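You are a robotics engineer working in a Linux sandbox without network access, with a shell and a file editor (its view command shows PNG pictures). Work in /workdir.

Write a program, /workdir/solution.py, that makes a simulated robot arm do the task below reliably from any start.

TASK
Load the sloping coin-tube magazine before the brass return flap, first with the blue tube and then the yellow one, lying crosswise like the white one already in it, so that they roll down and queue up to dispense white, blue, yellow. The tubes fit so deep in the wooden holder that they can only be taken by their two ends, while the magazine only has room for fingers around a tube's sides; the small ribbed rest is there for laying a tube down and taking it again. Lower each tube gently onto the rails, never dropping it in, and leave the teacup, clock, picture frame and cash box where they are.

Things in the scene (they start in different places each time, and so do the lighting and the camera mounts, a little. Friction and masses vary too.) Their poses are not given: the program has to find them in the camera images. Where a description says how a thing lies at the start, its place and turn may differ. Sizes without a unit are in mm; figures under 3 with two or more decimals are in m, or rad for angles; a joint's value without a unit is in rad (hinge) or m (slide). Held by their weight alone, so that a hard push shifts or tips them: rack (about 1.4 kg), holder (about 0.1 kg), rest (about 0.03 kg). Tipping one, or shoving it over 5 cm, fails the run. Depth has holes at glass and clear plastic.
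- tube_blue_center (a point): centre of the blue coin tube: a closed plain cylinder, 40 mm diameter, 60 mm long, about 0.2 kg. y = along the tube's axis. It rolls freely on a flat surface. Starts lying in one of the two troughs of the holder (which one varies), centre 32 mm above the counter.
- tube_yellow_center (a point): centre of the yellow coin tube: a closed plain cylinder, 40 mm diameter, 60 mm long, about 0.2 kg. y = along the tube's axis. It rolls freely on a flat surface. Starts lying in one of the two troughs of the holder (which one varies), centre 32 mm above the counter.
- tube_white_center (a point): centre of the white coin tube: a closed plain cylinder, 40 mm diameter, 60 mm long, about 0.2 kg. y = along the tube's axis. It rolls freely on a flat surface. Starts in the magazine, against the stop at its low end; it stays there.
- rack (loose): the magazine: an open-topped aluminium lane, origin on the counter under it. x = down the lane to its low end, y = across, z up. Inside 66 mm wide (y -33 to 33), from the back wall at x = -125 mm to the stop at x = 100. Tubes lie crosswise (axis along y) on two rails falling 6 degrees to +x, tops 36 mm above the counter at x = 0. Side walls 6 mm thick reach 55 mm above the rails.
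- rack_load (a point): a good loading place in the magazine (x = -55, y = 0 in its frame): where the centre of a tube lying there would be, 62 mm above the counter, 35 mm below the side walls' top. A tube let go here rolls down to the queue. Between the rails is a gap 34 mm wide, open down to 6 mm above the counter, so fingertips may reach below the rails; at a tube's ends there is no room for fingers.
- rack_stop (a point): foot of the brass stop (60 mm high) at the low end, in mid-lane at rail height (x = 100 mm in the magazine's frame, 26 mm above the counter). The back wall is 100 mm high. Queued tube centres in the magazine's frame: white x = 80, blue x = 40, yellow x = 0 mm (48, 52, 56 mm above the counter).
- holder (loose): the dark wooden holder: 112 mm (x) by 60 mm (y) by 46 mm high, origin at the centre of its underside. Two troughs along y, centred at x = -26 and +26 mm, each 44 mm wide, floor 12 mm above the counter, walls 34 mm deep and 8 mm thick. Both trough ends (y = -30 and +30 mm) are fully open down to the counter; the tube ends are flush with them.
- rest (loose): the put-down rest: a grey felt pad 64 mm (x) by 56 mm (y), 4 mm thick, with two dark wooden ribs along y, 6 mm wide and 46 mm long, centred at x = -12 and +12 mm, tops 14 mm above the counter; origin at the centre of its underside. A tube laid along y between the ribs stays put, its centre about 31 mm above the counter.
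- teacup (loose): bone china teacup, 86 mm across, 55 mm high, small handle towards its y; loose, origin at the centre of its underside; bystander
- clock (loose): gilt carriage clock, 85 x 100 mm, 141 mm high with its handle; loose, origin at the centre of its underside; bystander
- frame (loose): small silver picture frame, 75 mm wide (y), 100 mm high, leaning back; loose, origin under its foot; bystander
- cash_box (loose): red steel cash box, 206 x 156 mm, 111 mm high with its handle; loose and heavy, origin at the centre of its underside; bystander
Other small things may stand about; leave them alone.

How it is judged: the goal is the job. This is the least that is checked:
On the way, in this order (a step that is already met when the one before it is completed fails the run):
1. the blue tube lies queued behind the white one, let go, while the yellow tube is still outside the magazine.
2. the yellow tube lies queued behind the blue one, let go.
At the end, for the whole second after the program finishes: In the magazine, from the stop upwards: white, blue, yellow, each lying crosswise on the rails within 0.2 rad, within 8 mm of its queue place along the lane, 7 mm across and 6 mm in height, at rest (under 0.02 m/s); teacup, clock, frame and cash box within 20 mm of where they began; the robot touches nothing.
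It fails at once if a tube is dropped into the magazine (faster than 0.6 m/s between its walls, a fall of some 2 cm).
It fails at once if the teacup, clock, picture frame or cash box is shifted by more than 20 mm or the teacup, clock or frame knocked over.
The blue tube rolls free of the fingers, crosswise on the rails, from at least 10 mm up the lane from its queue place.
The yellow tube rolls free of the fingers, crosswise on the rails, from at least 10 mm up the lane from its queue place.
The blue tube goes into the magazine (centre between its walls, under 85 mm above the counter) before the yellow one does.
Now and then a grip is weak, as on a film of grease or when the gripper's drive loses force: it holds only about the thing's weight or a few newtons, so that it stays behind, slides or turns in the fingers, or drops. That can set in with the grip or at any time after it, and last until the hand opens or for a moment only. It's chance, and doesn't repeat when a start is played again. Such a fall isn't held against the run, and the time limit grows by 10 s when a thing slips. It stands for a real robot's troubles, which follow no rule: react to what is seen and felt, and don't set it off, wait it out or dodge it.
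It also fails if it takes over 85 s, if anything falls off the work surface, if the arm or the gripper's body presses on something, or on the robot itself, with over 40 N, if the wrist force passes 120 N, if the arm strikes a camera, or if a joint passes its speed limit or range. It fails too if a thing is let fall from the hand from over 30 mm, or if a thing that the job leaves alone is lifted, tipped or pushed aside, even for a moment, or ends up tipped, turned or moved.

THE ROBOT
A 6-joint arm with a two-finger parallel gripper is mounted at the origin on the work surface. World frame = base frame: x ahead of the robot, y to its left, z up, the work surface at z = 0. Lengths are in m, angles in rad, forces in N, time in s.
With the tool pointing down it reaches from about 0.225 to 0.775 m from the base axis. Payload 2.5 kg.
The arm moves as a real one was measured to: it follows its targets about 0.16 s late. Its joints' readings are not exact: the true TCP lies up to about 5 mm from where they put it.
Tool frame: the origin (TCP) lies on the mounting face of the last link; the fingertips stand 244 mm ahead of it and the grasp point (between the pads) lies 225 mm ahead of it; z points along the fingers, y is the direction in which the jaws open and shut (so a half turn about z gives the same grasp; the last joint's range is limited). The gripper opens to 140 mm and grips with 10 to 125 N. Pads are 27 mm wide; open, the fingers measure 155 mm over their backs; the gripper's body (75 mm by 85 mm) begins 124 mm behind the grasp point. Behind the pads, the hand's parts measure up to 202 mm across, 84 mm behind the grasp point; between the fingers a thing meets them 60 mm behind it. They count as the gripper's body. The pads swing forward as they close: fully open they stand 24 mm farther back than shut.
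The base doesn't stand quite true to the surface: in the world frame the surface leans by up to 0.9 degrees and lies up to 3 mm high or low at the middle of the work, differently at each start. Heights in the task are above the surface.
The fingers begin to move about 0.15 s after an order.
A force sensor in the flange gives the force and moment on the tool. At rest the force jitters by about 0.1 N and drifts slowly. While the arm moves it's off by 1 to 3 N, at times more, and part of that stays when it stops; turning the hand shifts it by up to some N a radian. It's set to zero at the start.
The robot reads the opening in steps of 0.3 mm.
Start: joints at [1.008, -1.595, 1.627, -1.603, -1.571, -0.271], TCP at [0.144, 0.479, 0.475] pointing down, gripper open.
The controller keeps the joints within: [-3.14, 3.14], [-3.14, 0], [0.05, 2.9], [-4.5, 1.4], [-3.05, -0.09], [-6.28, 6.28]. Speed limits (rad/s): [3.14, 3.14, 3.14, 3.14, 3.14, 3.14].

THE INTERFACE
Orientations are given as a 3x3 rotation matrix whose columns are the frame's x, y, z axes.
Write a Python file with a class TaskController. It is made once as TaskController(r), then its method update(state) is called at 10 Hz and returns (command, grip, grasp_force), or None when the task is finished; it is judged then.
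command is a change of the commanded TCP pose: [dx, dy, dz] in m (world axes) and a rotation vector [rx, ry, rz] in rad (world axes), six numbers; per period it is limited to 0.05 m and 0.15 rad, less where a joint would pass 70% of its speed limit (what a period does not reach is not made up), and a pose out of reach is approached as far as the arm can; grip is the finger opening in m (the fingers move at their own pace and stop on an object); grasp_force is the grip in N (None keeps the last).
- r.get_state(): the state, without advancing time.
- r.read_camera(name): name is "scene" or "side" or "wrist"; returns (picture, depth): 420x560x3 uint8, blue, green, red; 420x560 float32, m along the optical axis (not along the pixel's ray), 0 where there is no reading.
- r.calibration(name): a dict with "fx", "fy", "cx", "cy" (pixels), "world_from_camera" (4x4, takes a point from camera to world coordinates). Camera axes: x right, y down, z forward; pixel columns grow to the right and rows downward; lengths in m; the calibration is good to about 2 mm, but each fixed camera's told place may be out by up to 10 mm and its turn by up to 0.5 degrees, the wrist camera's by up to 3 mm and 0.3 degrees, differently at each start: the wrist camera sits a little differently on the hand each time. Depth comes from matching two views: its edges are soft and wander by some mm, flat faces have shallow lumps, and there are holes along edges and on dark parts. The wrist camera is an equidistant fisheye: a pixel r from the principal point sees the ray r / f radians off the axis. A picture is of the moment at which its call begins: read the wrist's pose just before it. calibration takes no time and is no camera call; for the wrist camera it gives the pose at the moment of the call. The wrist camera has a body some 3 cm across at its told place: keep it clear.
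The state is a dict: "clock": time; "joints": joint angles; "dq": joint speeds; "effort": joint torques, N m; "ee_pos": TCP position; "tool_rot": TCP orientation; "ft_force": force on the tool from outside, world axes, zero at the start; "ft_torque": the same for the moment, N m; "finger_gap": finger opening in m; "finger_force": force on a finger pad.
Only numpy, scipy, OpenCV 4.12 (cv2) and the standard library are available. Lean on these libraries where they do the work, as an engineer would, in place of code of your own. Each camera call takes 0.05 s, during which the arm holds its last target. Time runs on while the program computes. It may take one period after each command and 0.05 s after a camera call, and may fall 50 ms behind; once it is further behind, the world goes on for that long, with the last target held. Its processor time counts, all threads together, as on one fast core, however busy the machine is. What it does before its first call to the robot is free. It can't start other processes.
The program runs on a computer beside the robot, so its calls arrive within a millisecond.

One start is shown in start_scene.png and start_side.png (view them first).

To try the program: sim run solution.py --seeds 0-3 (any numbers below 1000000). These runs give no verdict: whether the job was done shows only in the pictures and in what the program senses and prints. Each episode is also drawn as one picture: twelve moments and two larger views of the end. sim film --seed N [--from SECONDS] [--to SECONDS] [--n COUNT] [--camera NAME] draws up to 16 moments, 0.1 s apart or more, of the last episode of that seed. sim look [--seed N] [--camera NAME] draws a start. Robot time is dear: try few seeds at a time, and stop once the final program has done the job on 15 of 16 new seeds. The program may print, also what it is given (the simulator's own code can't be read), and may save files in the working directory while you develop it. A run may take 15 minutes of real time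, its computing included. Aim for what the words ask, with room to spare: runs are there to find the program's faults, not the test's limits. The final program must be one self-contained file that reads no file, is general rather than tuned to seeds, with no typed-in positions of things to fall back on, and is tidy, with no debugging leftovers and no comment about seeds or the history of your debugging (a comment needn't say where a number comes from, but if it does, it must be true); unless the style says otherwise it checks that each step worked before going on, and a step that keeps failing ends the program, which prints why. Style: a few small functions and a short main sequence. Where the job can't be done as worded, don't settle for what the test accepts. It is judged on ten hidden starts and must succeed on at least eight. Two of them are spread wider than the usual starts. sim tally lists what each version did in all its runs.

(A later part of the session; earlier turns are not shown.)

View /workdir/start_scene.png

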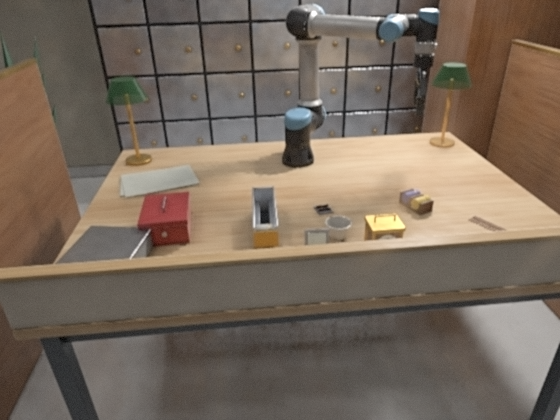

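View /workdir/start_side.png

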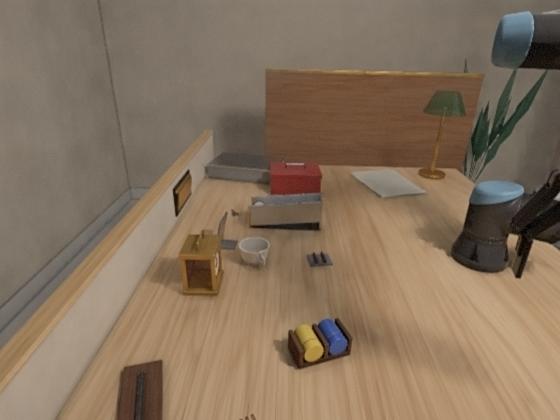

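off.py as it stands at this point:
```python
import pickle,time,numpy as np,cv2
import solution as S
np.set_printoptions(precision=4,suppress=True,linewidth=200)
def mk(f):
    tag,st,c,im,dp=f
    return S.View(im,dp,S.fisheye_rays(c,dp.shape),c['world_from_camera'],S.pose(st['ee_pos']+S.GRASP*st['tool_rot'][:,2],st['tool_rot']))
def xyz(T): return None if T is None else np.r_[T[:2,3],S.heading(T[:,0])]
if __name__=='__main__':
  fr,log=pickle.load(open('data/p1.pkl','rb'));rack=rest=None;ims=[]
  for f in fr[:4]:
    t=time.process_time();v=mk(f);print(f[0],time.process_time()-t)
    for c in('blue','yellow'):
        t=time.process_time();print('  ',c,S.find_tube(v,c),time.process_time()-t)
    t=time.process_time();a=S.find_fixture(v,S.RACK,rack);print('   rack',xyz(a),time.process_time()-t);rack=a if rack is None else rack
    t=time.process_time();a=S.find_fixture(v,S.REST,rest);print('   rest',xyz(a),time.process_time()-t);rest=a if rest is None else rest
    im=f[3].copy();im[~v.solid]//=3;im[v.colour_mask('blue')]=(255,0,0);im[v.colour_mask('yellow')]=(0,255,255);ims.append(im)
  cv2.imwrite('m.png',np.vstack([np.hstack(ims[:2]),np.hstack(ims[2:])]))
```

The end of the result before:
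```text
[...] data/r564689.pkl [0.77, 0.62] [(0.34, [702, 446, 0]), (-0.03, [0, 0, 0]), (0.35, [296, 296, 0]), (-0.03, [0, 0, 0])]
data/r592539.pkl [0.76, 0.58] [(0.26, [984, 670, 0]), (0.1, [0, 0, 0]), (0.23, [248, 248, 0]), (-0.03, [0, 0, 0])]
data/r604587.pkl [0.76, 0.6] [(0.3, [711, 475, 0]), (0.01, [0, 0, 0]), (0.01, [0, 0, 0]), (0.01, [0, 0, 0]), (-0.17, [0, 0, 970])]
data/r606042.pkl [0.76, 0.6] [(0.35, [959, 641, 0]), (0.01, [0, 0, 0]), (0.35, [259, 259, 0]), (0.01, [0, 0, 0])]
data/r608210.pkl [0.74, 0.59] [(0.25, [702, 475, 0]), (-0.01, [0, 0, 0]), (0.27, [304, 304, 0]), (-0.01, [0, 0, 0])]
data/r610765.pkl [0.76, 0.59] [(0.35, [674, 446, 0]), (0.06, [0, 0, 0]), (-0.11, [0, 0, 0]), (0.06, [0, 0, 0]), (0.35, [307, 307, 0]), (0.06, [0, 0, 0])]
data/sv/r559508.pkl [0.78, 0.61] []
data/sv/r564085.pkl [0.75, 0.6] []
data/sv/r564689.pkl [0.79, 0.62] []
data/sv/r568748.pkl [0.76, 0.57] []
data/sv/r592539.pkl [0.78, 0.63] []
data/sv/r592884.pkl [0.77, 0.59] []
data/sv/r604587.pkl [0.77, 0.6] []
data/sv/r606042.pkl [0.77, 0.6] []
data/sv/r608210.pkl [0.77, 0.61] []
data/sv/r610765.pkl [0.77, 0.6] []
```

```bash
cd /workdir; sim run solution.py --seeds 100-103
```

```text
seed 100: ran (52.12 s, 2.17 s of it while the program computed)
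  peaks (forces smoothed over 0.04 s; joint_speed as a share of its limit): {'wrist_N': 10.08, 'joint_speed': 0.44}
  printed:
    26.6 s, the blue tube is queued
    50.8 s, the yellow tube is queued
seed 101: ran (52.88 s, 2.03 s of it while the program computed)
  peaks (forces smoothed over 0.04 s; joint_speed as a share of its limit): {'wrist_N': 5.48, 'joint_speed': 0.53}
  printed:
    26.7 s, the blue tube is queued
    51.5 s, the yellow tube is queued
seed 102: ran (53.24 s, 2.49 s of it while the program computed)
  peaks (forces smoothed over 0.04 s; joint_speed as a share of its limit): {'wrist_N': 10.95, 'joint_speed': 0.48}
  printed:
    27.3 s, the blue tube is queued
    51.9 s, the yellow tube is queued
seed 103: ran (52.59 s, 2.54 s of it while the program computed)
  peaks (forces smoothed over 0.04 s; joint_speed as a share of its limit): {'wrist_N': 10.51, 'joint_speed': 0.43}
  printed:
    27.1 s, the blue tube is queued
    51.2 s, the yellow tube is queued
seed 100 drawn, picture: /workdir/pics/film_28_100.png
seed 101 drawn, picture: /workdir/pics/film_28_101.png
seed 102 drawn, picture: /workdir/pics/film_28_102.png
seed 103 drawn, picture: /workdir/pics/film_28_103.png
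4 run
```

```bash
cd /workdir; sim run solution.py --seeds 104-109; cat > ends.py <<'E'
import cv2,numpy as np,sys,glob,os
ims=[]
for s in sys.argv[1:]:
    f=max(glob.glob(f'pics/film_*_{s}.png'),key=os.path.getmtime);im=cv2.resize(cv2.imread(f)[675:],(960,360));cv2.putText(im,s,(10,345),0,1,(0,0,255),2);ims.append(im)
if len(ims)%2: ims.append(ims[0]*0)
cv2.imwrite('m.png',np.vstack([np.hstack(ims[i:i+2]) for i in range(0,len(ims),2)]))
E
python3 ends.py $(seq 100 109)
```

View /workdir/m.png

```text
seed 104: ran (53.44 s, 1.09 s of it while the program computed)
  peaks (forces smoothed over 0.04 s; joint_speed as a share of its limit): {'wrist_N': 8.04, 'joint_speed': 0.5}
  printed:
    27.1 s, the blue tube is queued
    52.1 s, the yellow tube is queued
seed 105: ran (57.96 s, 1.91 s of it while the program computed)
  peaks (forces smoothed over 0.04 s; joint_speed as a share of its limit): {'wrist_N': 7.64, 'joint_speed': 0.46}
  printed:
    27.2 s, the blue tube is queued
    33.5 s, yellow tube: the tube slipped out of the fingers
    56.6 s, the yellow tube is queued
seed 106: ran (52.93 s, 1.58 s of it while the program computed)
  peaks (forces smoothed over 0.04 s; joint_speed as a share of its limit): {'wrist_N': 7.23, 'joint_speed': 0.53}
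  printed:
    26.7 s, the blue tube is queued
    51.6 s, the yellow tube is queued
seed 107: ran (52.15 s, 1.4 s of it while the program computed)
  peaks (forces smoothed over 0.04 s; joint_speed as a share of its limit): {'wrist_N': 9.78, 'joint_speed': 0.52}
  printed:
    26.2 s, the blue tube is queued
    50.8 s, the yellow tube is queued
seed 108: ran (51.75 s, 1.8 s of it while the program computed)
  peaks (forces smoothed over 0.04 s; joint_speed as a share of its limit): {'wrist_N': 11.46, 'joint_speed': 0.59}
  printed:
    26.5 s, the blue tube is queued
    50.4 s, the yellow tube is queued
seed 109: ran (51.43 s, 1.08 s of it while the program computed)
  peaks (forces smoothed over 0.04 s; joint_speed as a share of its limit): {'wrist_N': 8.93, 'joint_speed': 0.47}
  printed:
    25.9 s, the blue tube is queued
    50.1 s, the yellow tube is queued
seed 104 drawn, picture: /workdir/pics/film_34_104.png
seed 105 drawn, picture: /workdir/pics/film_34_105.png
seed 106 drawn, picture: /workdir/pics/film_34_106.png
seed 107 drawn, picture: /workdir/pics/film_34_107.png
seed 108 drawn, picture: /workdir/pics/film_34_108.png
seed 109 drawn, picture: /workdir/pics/film_34_109.png
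6 run
```

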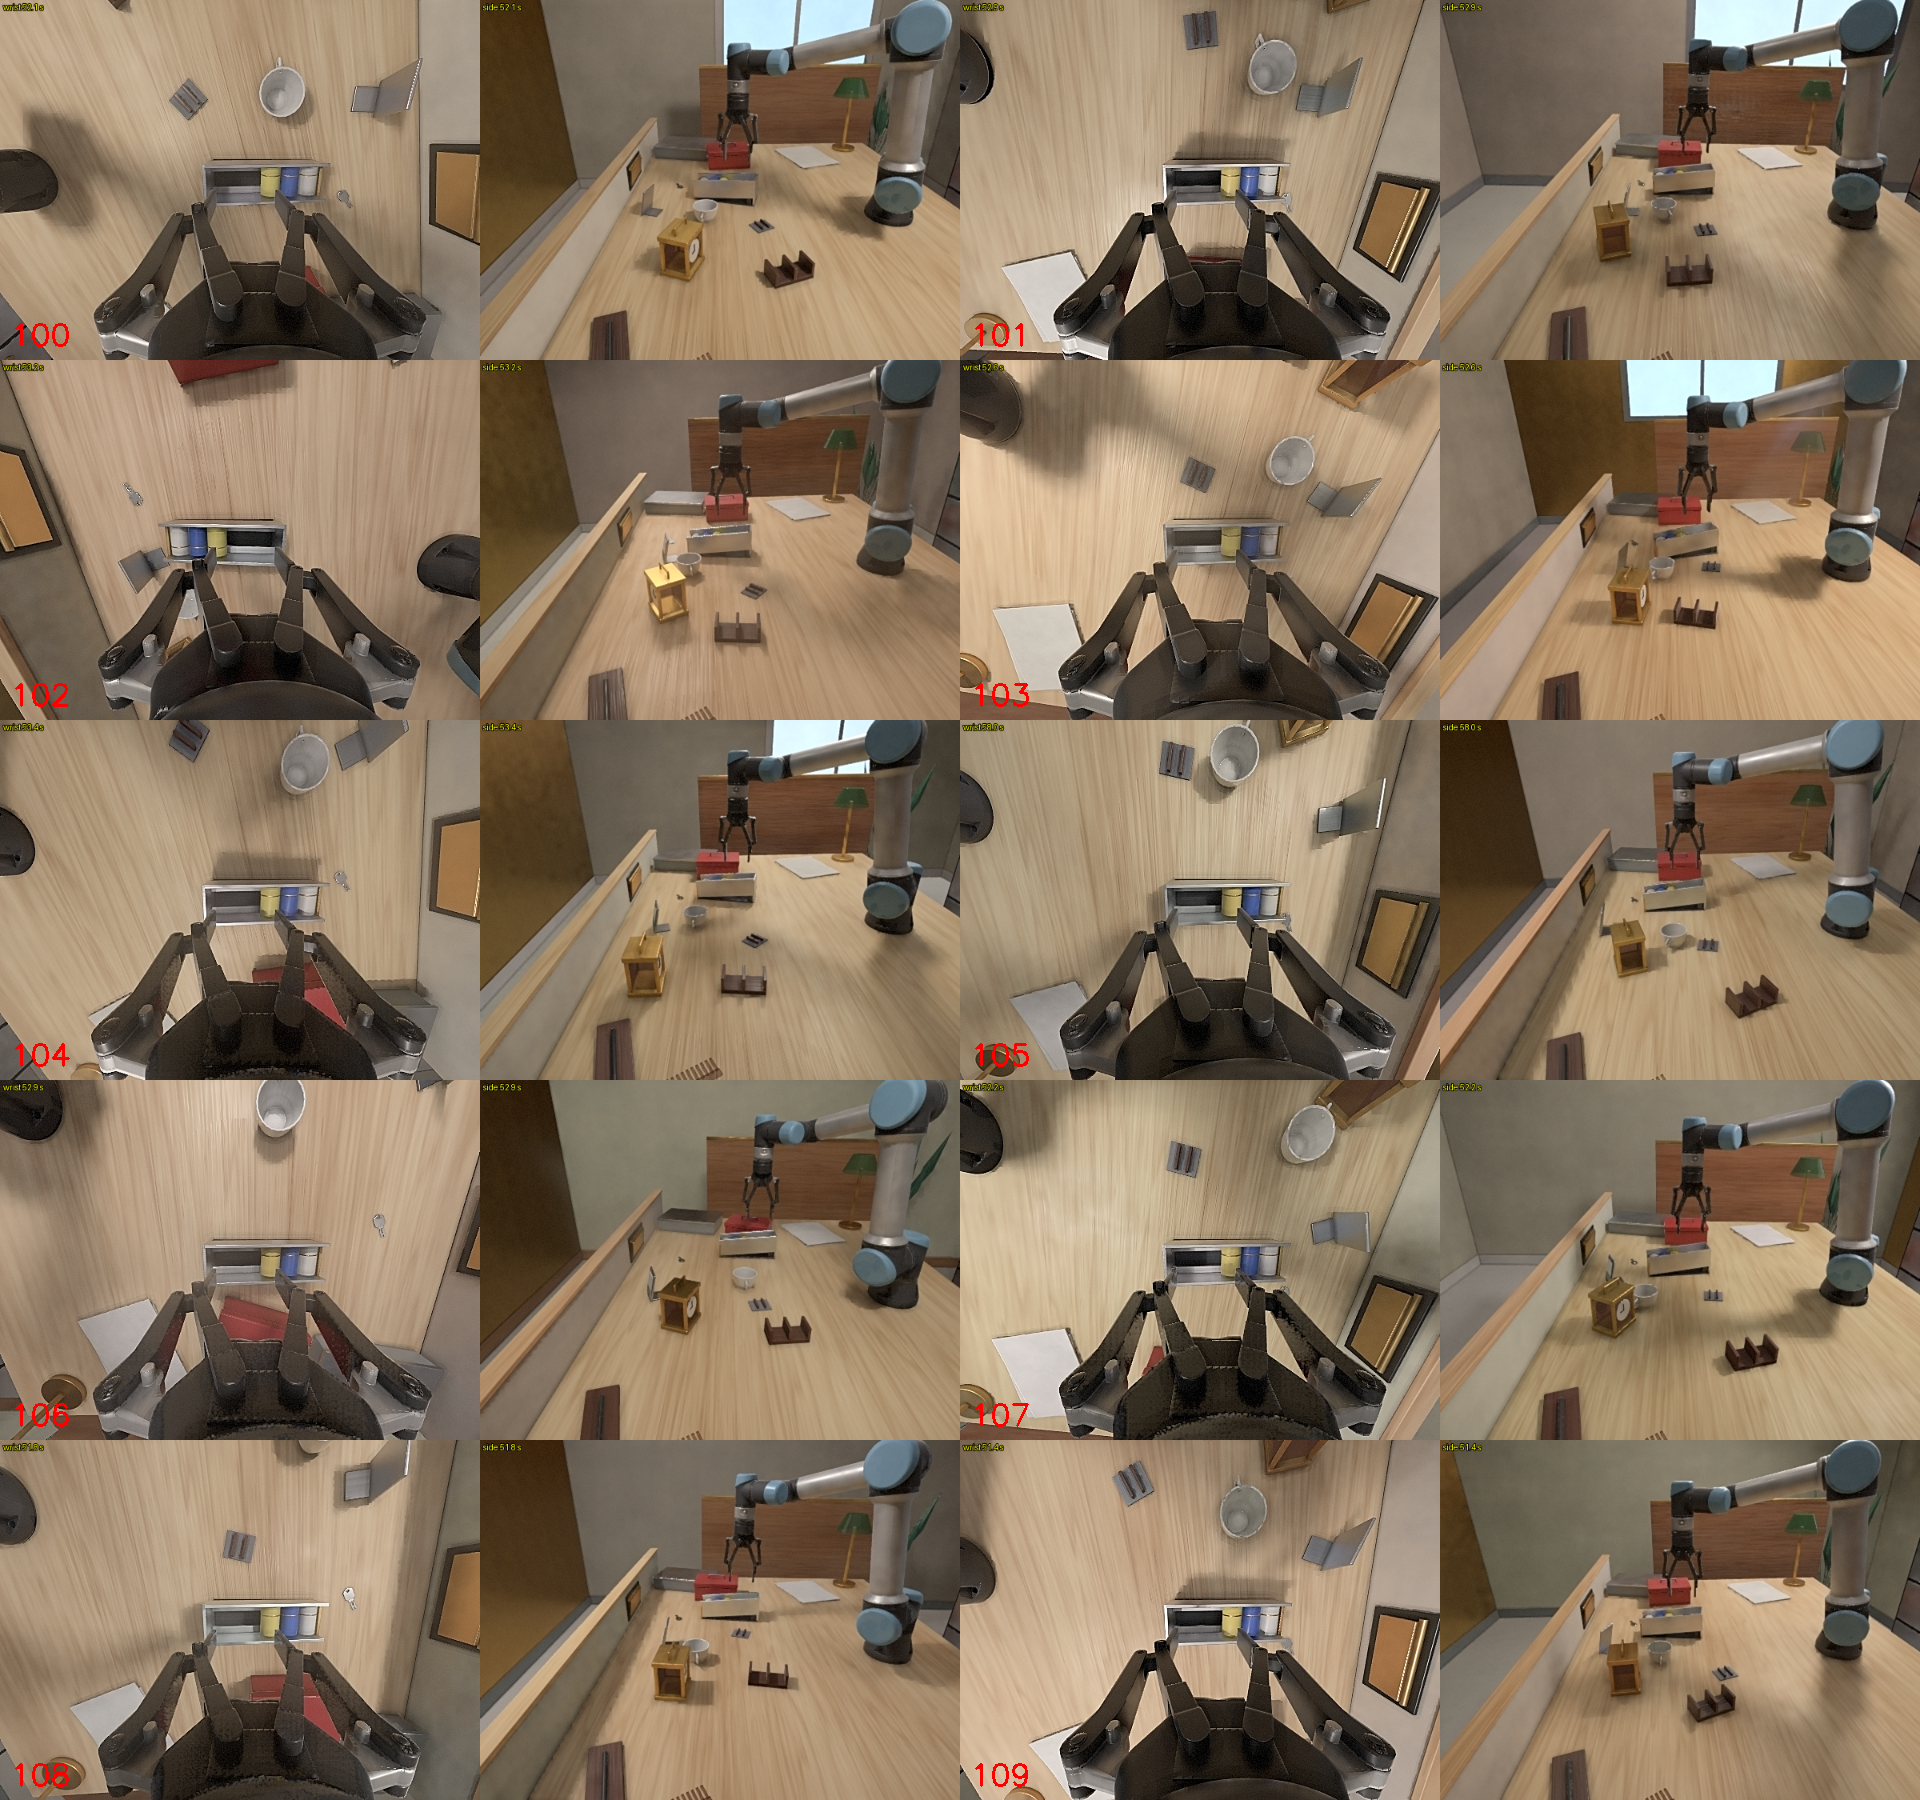

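```bash
cd /workdir; sim run solution.py --seeds 110-115; python3 ends.py $(seq 110 115); sim film --seed 109 --from 23.2 --to 26.2 --n 16 --camera wrist; sim film --seed 105 --from 32.4 --to 34.2 --n 12 --camera side; ls -t pics | head -3
```

View /workdir/m.png

```text
seed 110: ran (55.28 s, 1.82 s of it while the program computed)
  peaks (forces smoothed over 0.04 s; joint_speed as a share of its limit): {'wrist_N': 7.18, 'joint_speed': 0.61}
  printed:
    26.4 s, the blue tube is queued
    43.2 s, yellow tube: the tube slipped out of the fingers
    53.9 s, the yellow tube is queued
seed 111: ran (53.45 s, 2.0 s of it while the program computed)
  peaks (forces smoothed over 0.04 s; joint_speed as a share of its limit): {'wrist_N': 7.9, 'joint_speed': 0.5}
  printed:
    27.4 s, the blue tube is queued
    52.1 s, the yellow tube is queued
seed 112: ran (51.23 s, 1.18 s of it while the program computed)
  peaks (forces smoothed over 0.04 s; joint_speed as a share of its limit): {'wrist_N': 6.25, 'joint_speed': 0.47}
  printed:
    25.8 s, the blue tube is queued
    49.9 s, the yellow tube is queued
seed 113: ran (54.58 s, 2.02 s of it while the program computed)
  peaks (forces smoothed over 0.04 s; joint_speed as a share of its limit): {'wrist_N': 7.05, 'joint_speed': 0.51}
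  printed:
    27.7 s, the blue tube is queued
    53.2 s, the yellow tube is queued
seed 114: ran (52.8 s, 1.45 s of it while the program computed)
  peaks (forces smoothed over 0.04 s; joint_speed as a share of its limit): {'wrist_N': 13.36, 'joint_speed': 0.43}
  printed:
    26.6 s, the blue tube is queued
    51.5 s, the yellow tube is queued
seed 115: ran (48.72 s, 1.17 s of it while the program computed)
  peaks (forces smoothed over 0.04 s; joint_speed as a share of its limit): {'wrist_N': 5.85, 'joint_speed': 0.55}
  printed:
    25.0 s, the blue tube is queued
    47.4 s, the yellow tube is queued
seed 110 drawn, picture: /workdir/pics/film_40_110.png
seed 111 drawn, picture: /workdir/pics/film_40_111.png
seed 112 drawn, picture: /workdir/pics/film_40_112.png
seed 113 drawn, picture: /workdir/pics/film_40_113.png
seed 114 drawn, picture: /workdir/pics/film_40_114.png
seed 115 drawn, picture: /workdir/pics/film_40_115.png
6 run
picture: /workdir/pics/part_1_109.png
picture: /workdir/pics/part_2_105.png
part_2_105.png
part_1_109.png
film_40_115.png
```

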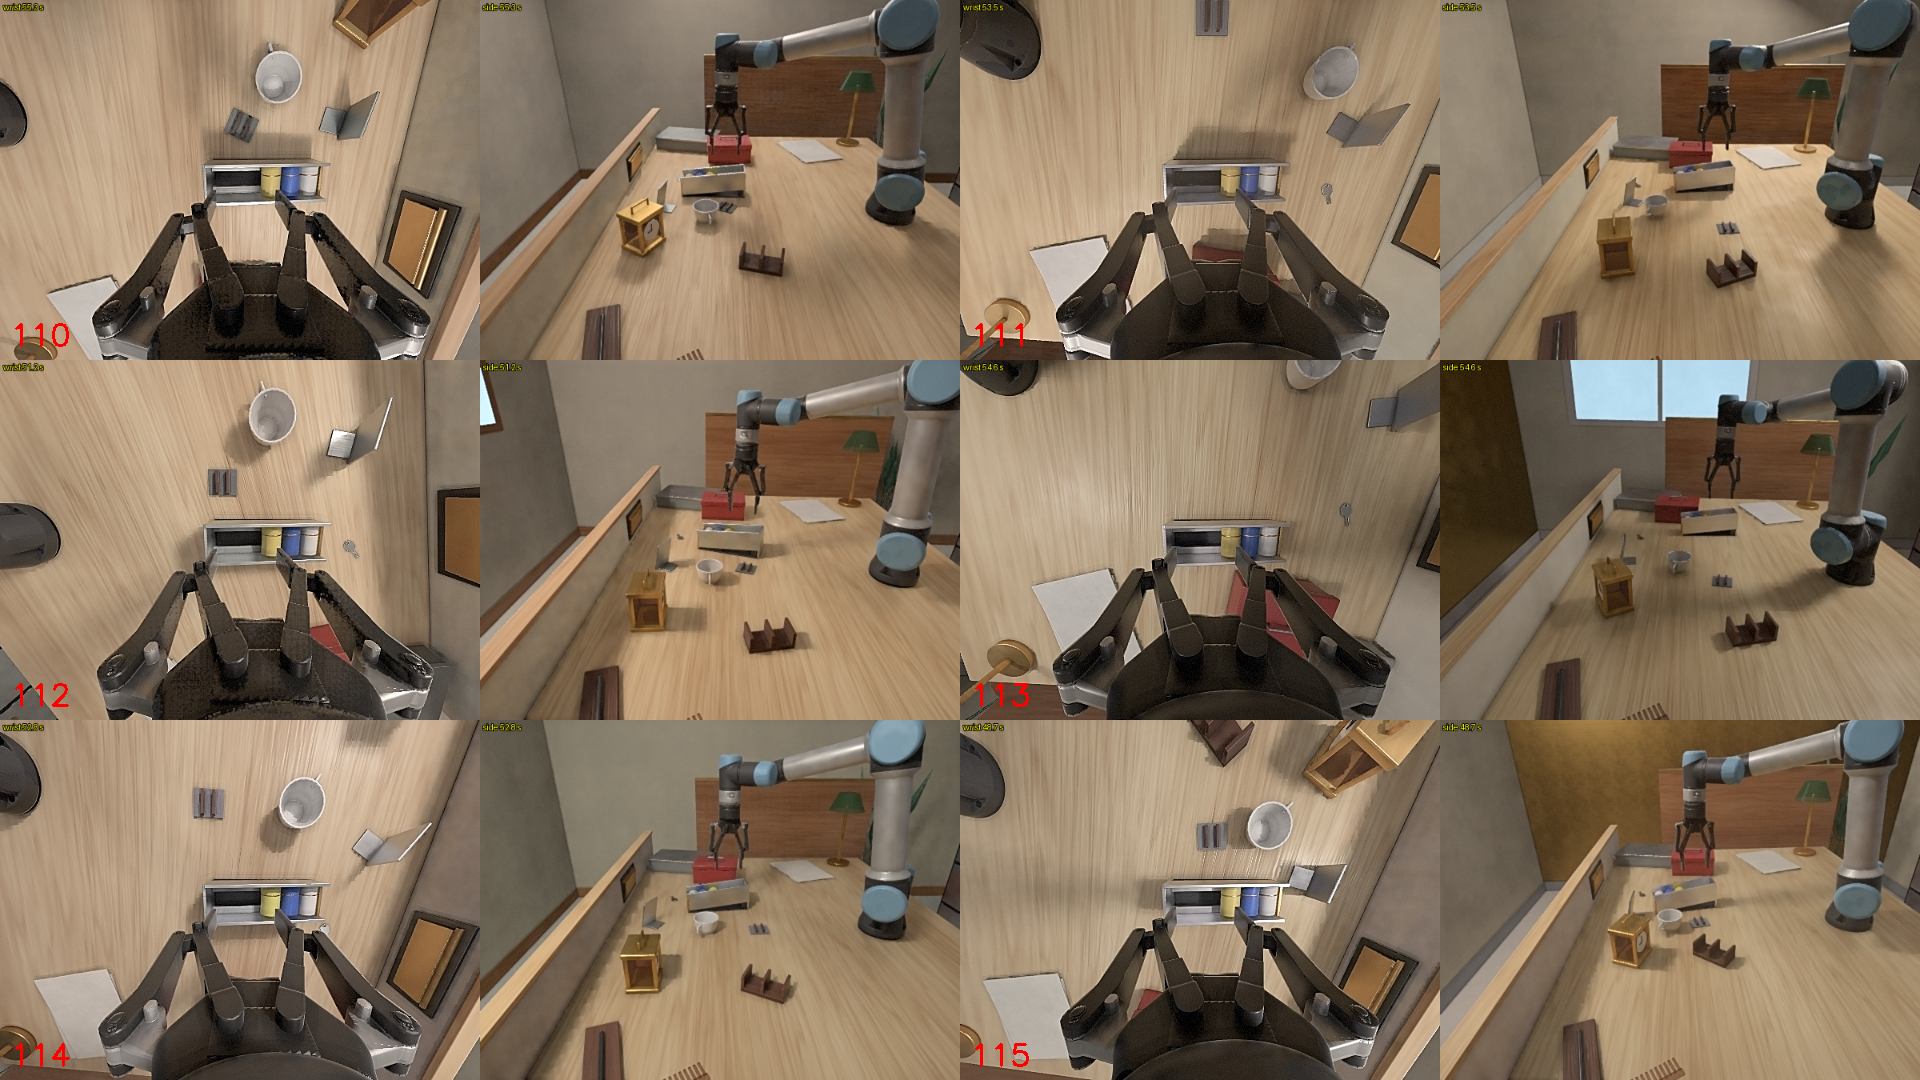

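View /workdir/pics/part_1_109.png

```bash
cd /workdir; sim film --seed 110 --from 42.4 --to 44 --n 8 --camera wrist; sim film --seed 105 --from 32.7 --to 34.3 --n 8 --camera wrist; python3 -c "
import cv2,numpy as np,glob,os
f=sorted(glob.glob('pics/part_*'),key=os.path.getmtime)[-2:];cv2.imwrite('m.png',np.vstack([cv2.imread(x) for x in f]))"; sim tally
```

View /workdir/m.png

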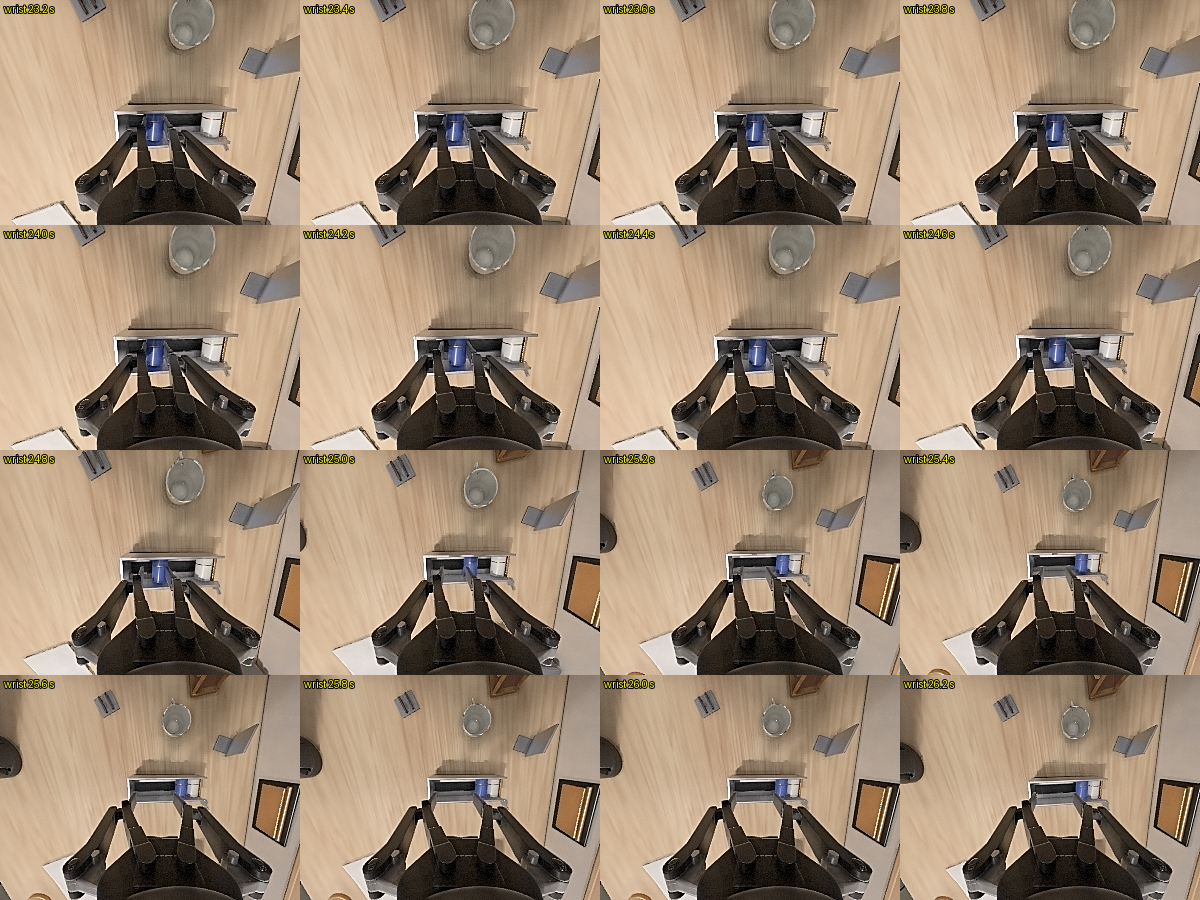

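```text
picture: /workdir/pics/part_3_110.png
picture: /workdir/pics/part_4_105.png
version 1, probe0.py: 1 runs, on seeds 1; peak wrist force 0 N, highest fall 0 mm, largest shift of a thing to be left alone 0 mm
version 2, probe1.py: 1 runs, on seeds 1; peak wrist force 1 N, highest fall 0 mm, largest shift of a thing to be left alone 0 mm
version 3, dev.py: 1 runs, on seeds 1; peak wrist force 6 N, highest fall 0 mm, largest shift of a thing to be left alone 1 mm
version 4, dev.py: 4 runs, on seeds 2-5; peak wrist force 12 N, highest fall 0 mm, largest shift of a thing to be left alone 9 mm
version 5, dev.py: 10 runs, on seeds 3-12; peak wrist force 1 N, highest fall 0 mm, largest shift of a thing to be left alone 0 mm
version 6, dev.py: 4 runs, on seeds 3-4,7,9; peak wrist force 18 N, highest fall 0 mm, largest shift of a thing to be left alone 6 mm
version 7, dev.py: 1 runs, on seeds 6; peak wrist force 12 N, highest fall 31 mm, largest shift of a thing to be left alone 3 mm
version 8, dev.py: 2 runs, on seeds 8,10; peak wrist force 16 N, highest fall 84 mm, largest shift of a thing to be left alone 3 mm
version 9, solution.py as it stands: 16 runs, on seeds 100-115; peak wrist force 13 N, highest fall 0 mm, largest shift of a thing to be left alone 10 mm
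```

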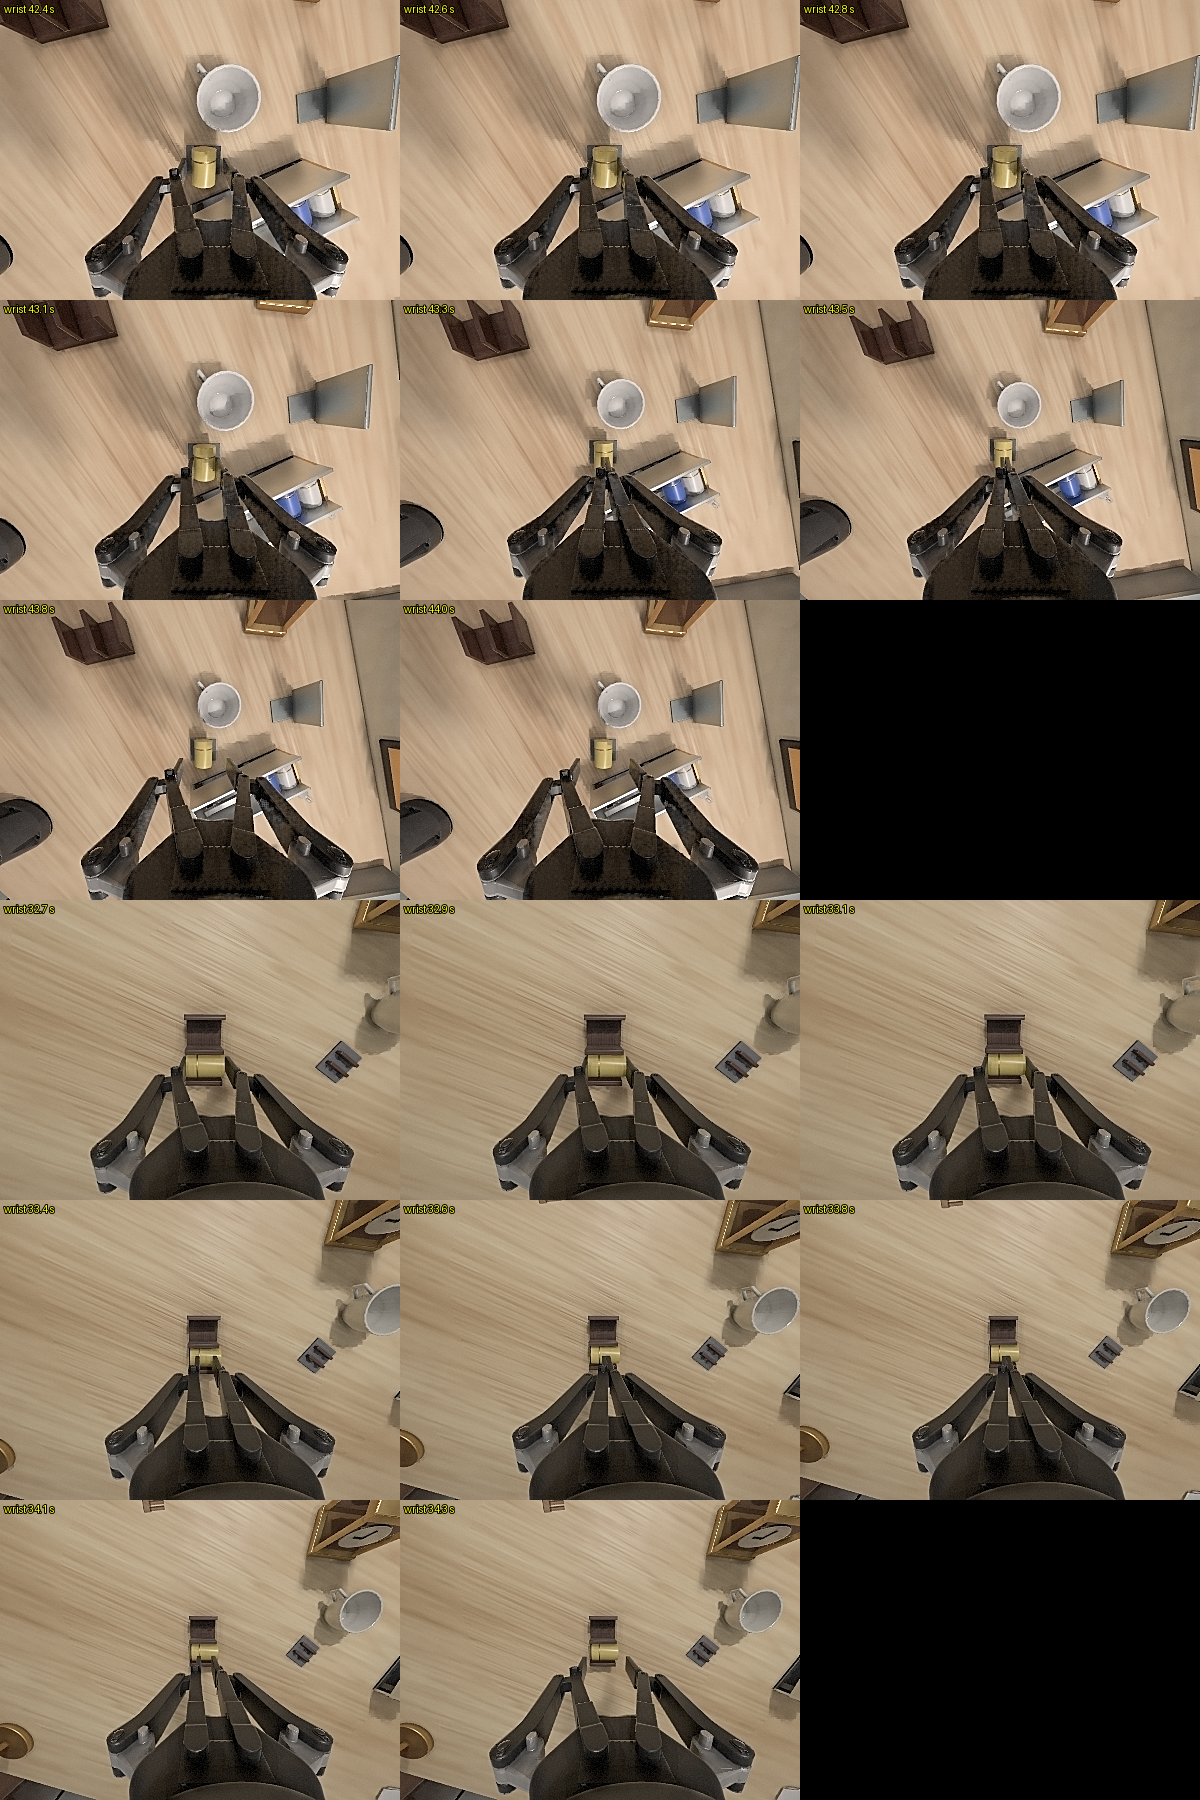

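```bash
cd /workdir; cat > an8.py <<'E'
from off import *
import glob
def pads(v,gap):
    x,y,z=S.to_inner(v.hand,v.points[v.seen]).T
    on=(abs(x)<.008)&(z>-.045)&(z<-.01)
    o=[y[on&(abs(y-s*gap/2)<.008)] for s in(-1,1)]
    return [len(a) for a in o],np.round([np.median(a)*1000 for a in o],1),round((np.median(o[0])+np.median(o[1]))*500,1)
for fn in sorted(glob.glob('data/r*.pkl'))+['data/s2a.pkl']:
    fr,log=pickle.load(open(fn,'rb'));v=mk(fr[0]);rest=S.find_fixture(v,S.REST);print(fn,'pads',pads(v,fr[0][1]['finger_gap']),pads(mk(fr[1]),fr[1][1]['finger_gap'])[2])
    h=[];r=[]
    for f in fr:
        g=f[1]['finger_gap']
        if .03<g<.062:
            v=mk(f)
            for c in('blue','yellow'):
                try: h.append(round(float(S.held_tube(v,c).centre[1])*1000,1))
                except S.StepFailed: pass
            if g>.05:
                T=S.find_fixture(v,S.REST,rest);r.append(T[:2,3]*1000)
    print('    held y',h,'rest moved between placements',np.diff(r,axis=0).round(1).tolist())
E
python3 an8.py
```

```text
data/r559508.pkl pads ([279, 396], array([-40.3,  44.7]), np.float64(2.2)) 2.1
    held y [2.1, 1.9, 1.9, 2.0] rest moved between placements [[1.3, -0.0]]
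data/r564689.pkl pads ([265, 359], array([-41.6,  43.9]), np.float64(1.2)) 1.2
    held y [1.8, 1.3, 1.0, 1.3] rest moved between placements [[1.0, -0.6]]
data/r592539.pkl pads ([252, 408], array([-39.9,  45.4]), np.float64(2.8)) 2.9
    held y [2.9, 3.0, 2.7] rest moved between placements []
data/r604587.pkl pads ([286, 354], array([-41.7,  43.8]), np.float64(1.0)) 1.0
    held y [0.9] rest moved between placements []
data/r606042.pkl pads ([259, 385], array([-39.3,  45.5]), np.float64(3.1)) 3.2
    held y [3.4, 3.2, 3.3, 3.2] rest moved between placements [[2.7, 1.7]]
data/r608210.pkl pads ([272, 372], array([-40.7,  44.6]), np.float64(1.9)) 1.9
    held y [2.1, 1.8, 2.1, 1.8] rest moved between placements [[1.6, 0.4]]
data/r610765.pkl pads ([287, 378], array([-42.7,  42.4]), np.float64(-0.1)) -0.2
    held y [0.2, -0.3, 0.0, 0.1, -0.0] rest moved between placements [[-0.2, 0.4], [-0.2, 0.0]]
data/s2a.pkl pads ([427, 512], array([-67.7,  72.5]), np.float64(2.4)) 2.5
Traceback (most recent call last):
  File "/workdir/an8.py", line 19, in <module>
    T=S.find_fixture(v,S.REST,rest);r.append(T[:2,3]*1000)
                                             ~^^^^^^
TypeError: 'NoneType' object is not subscriptable
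```

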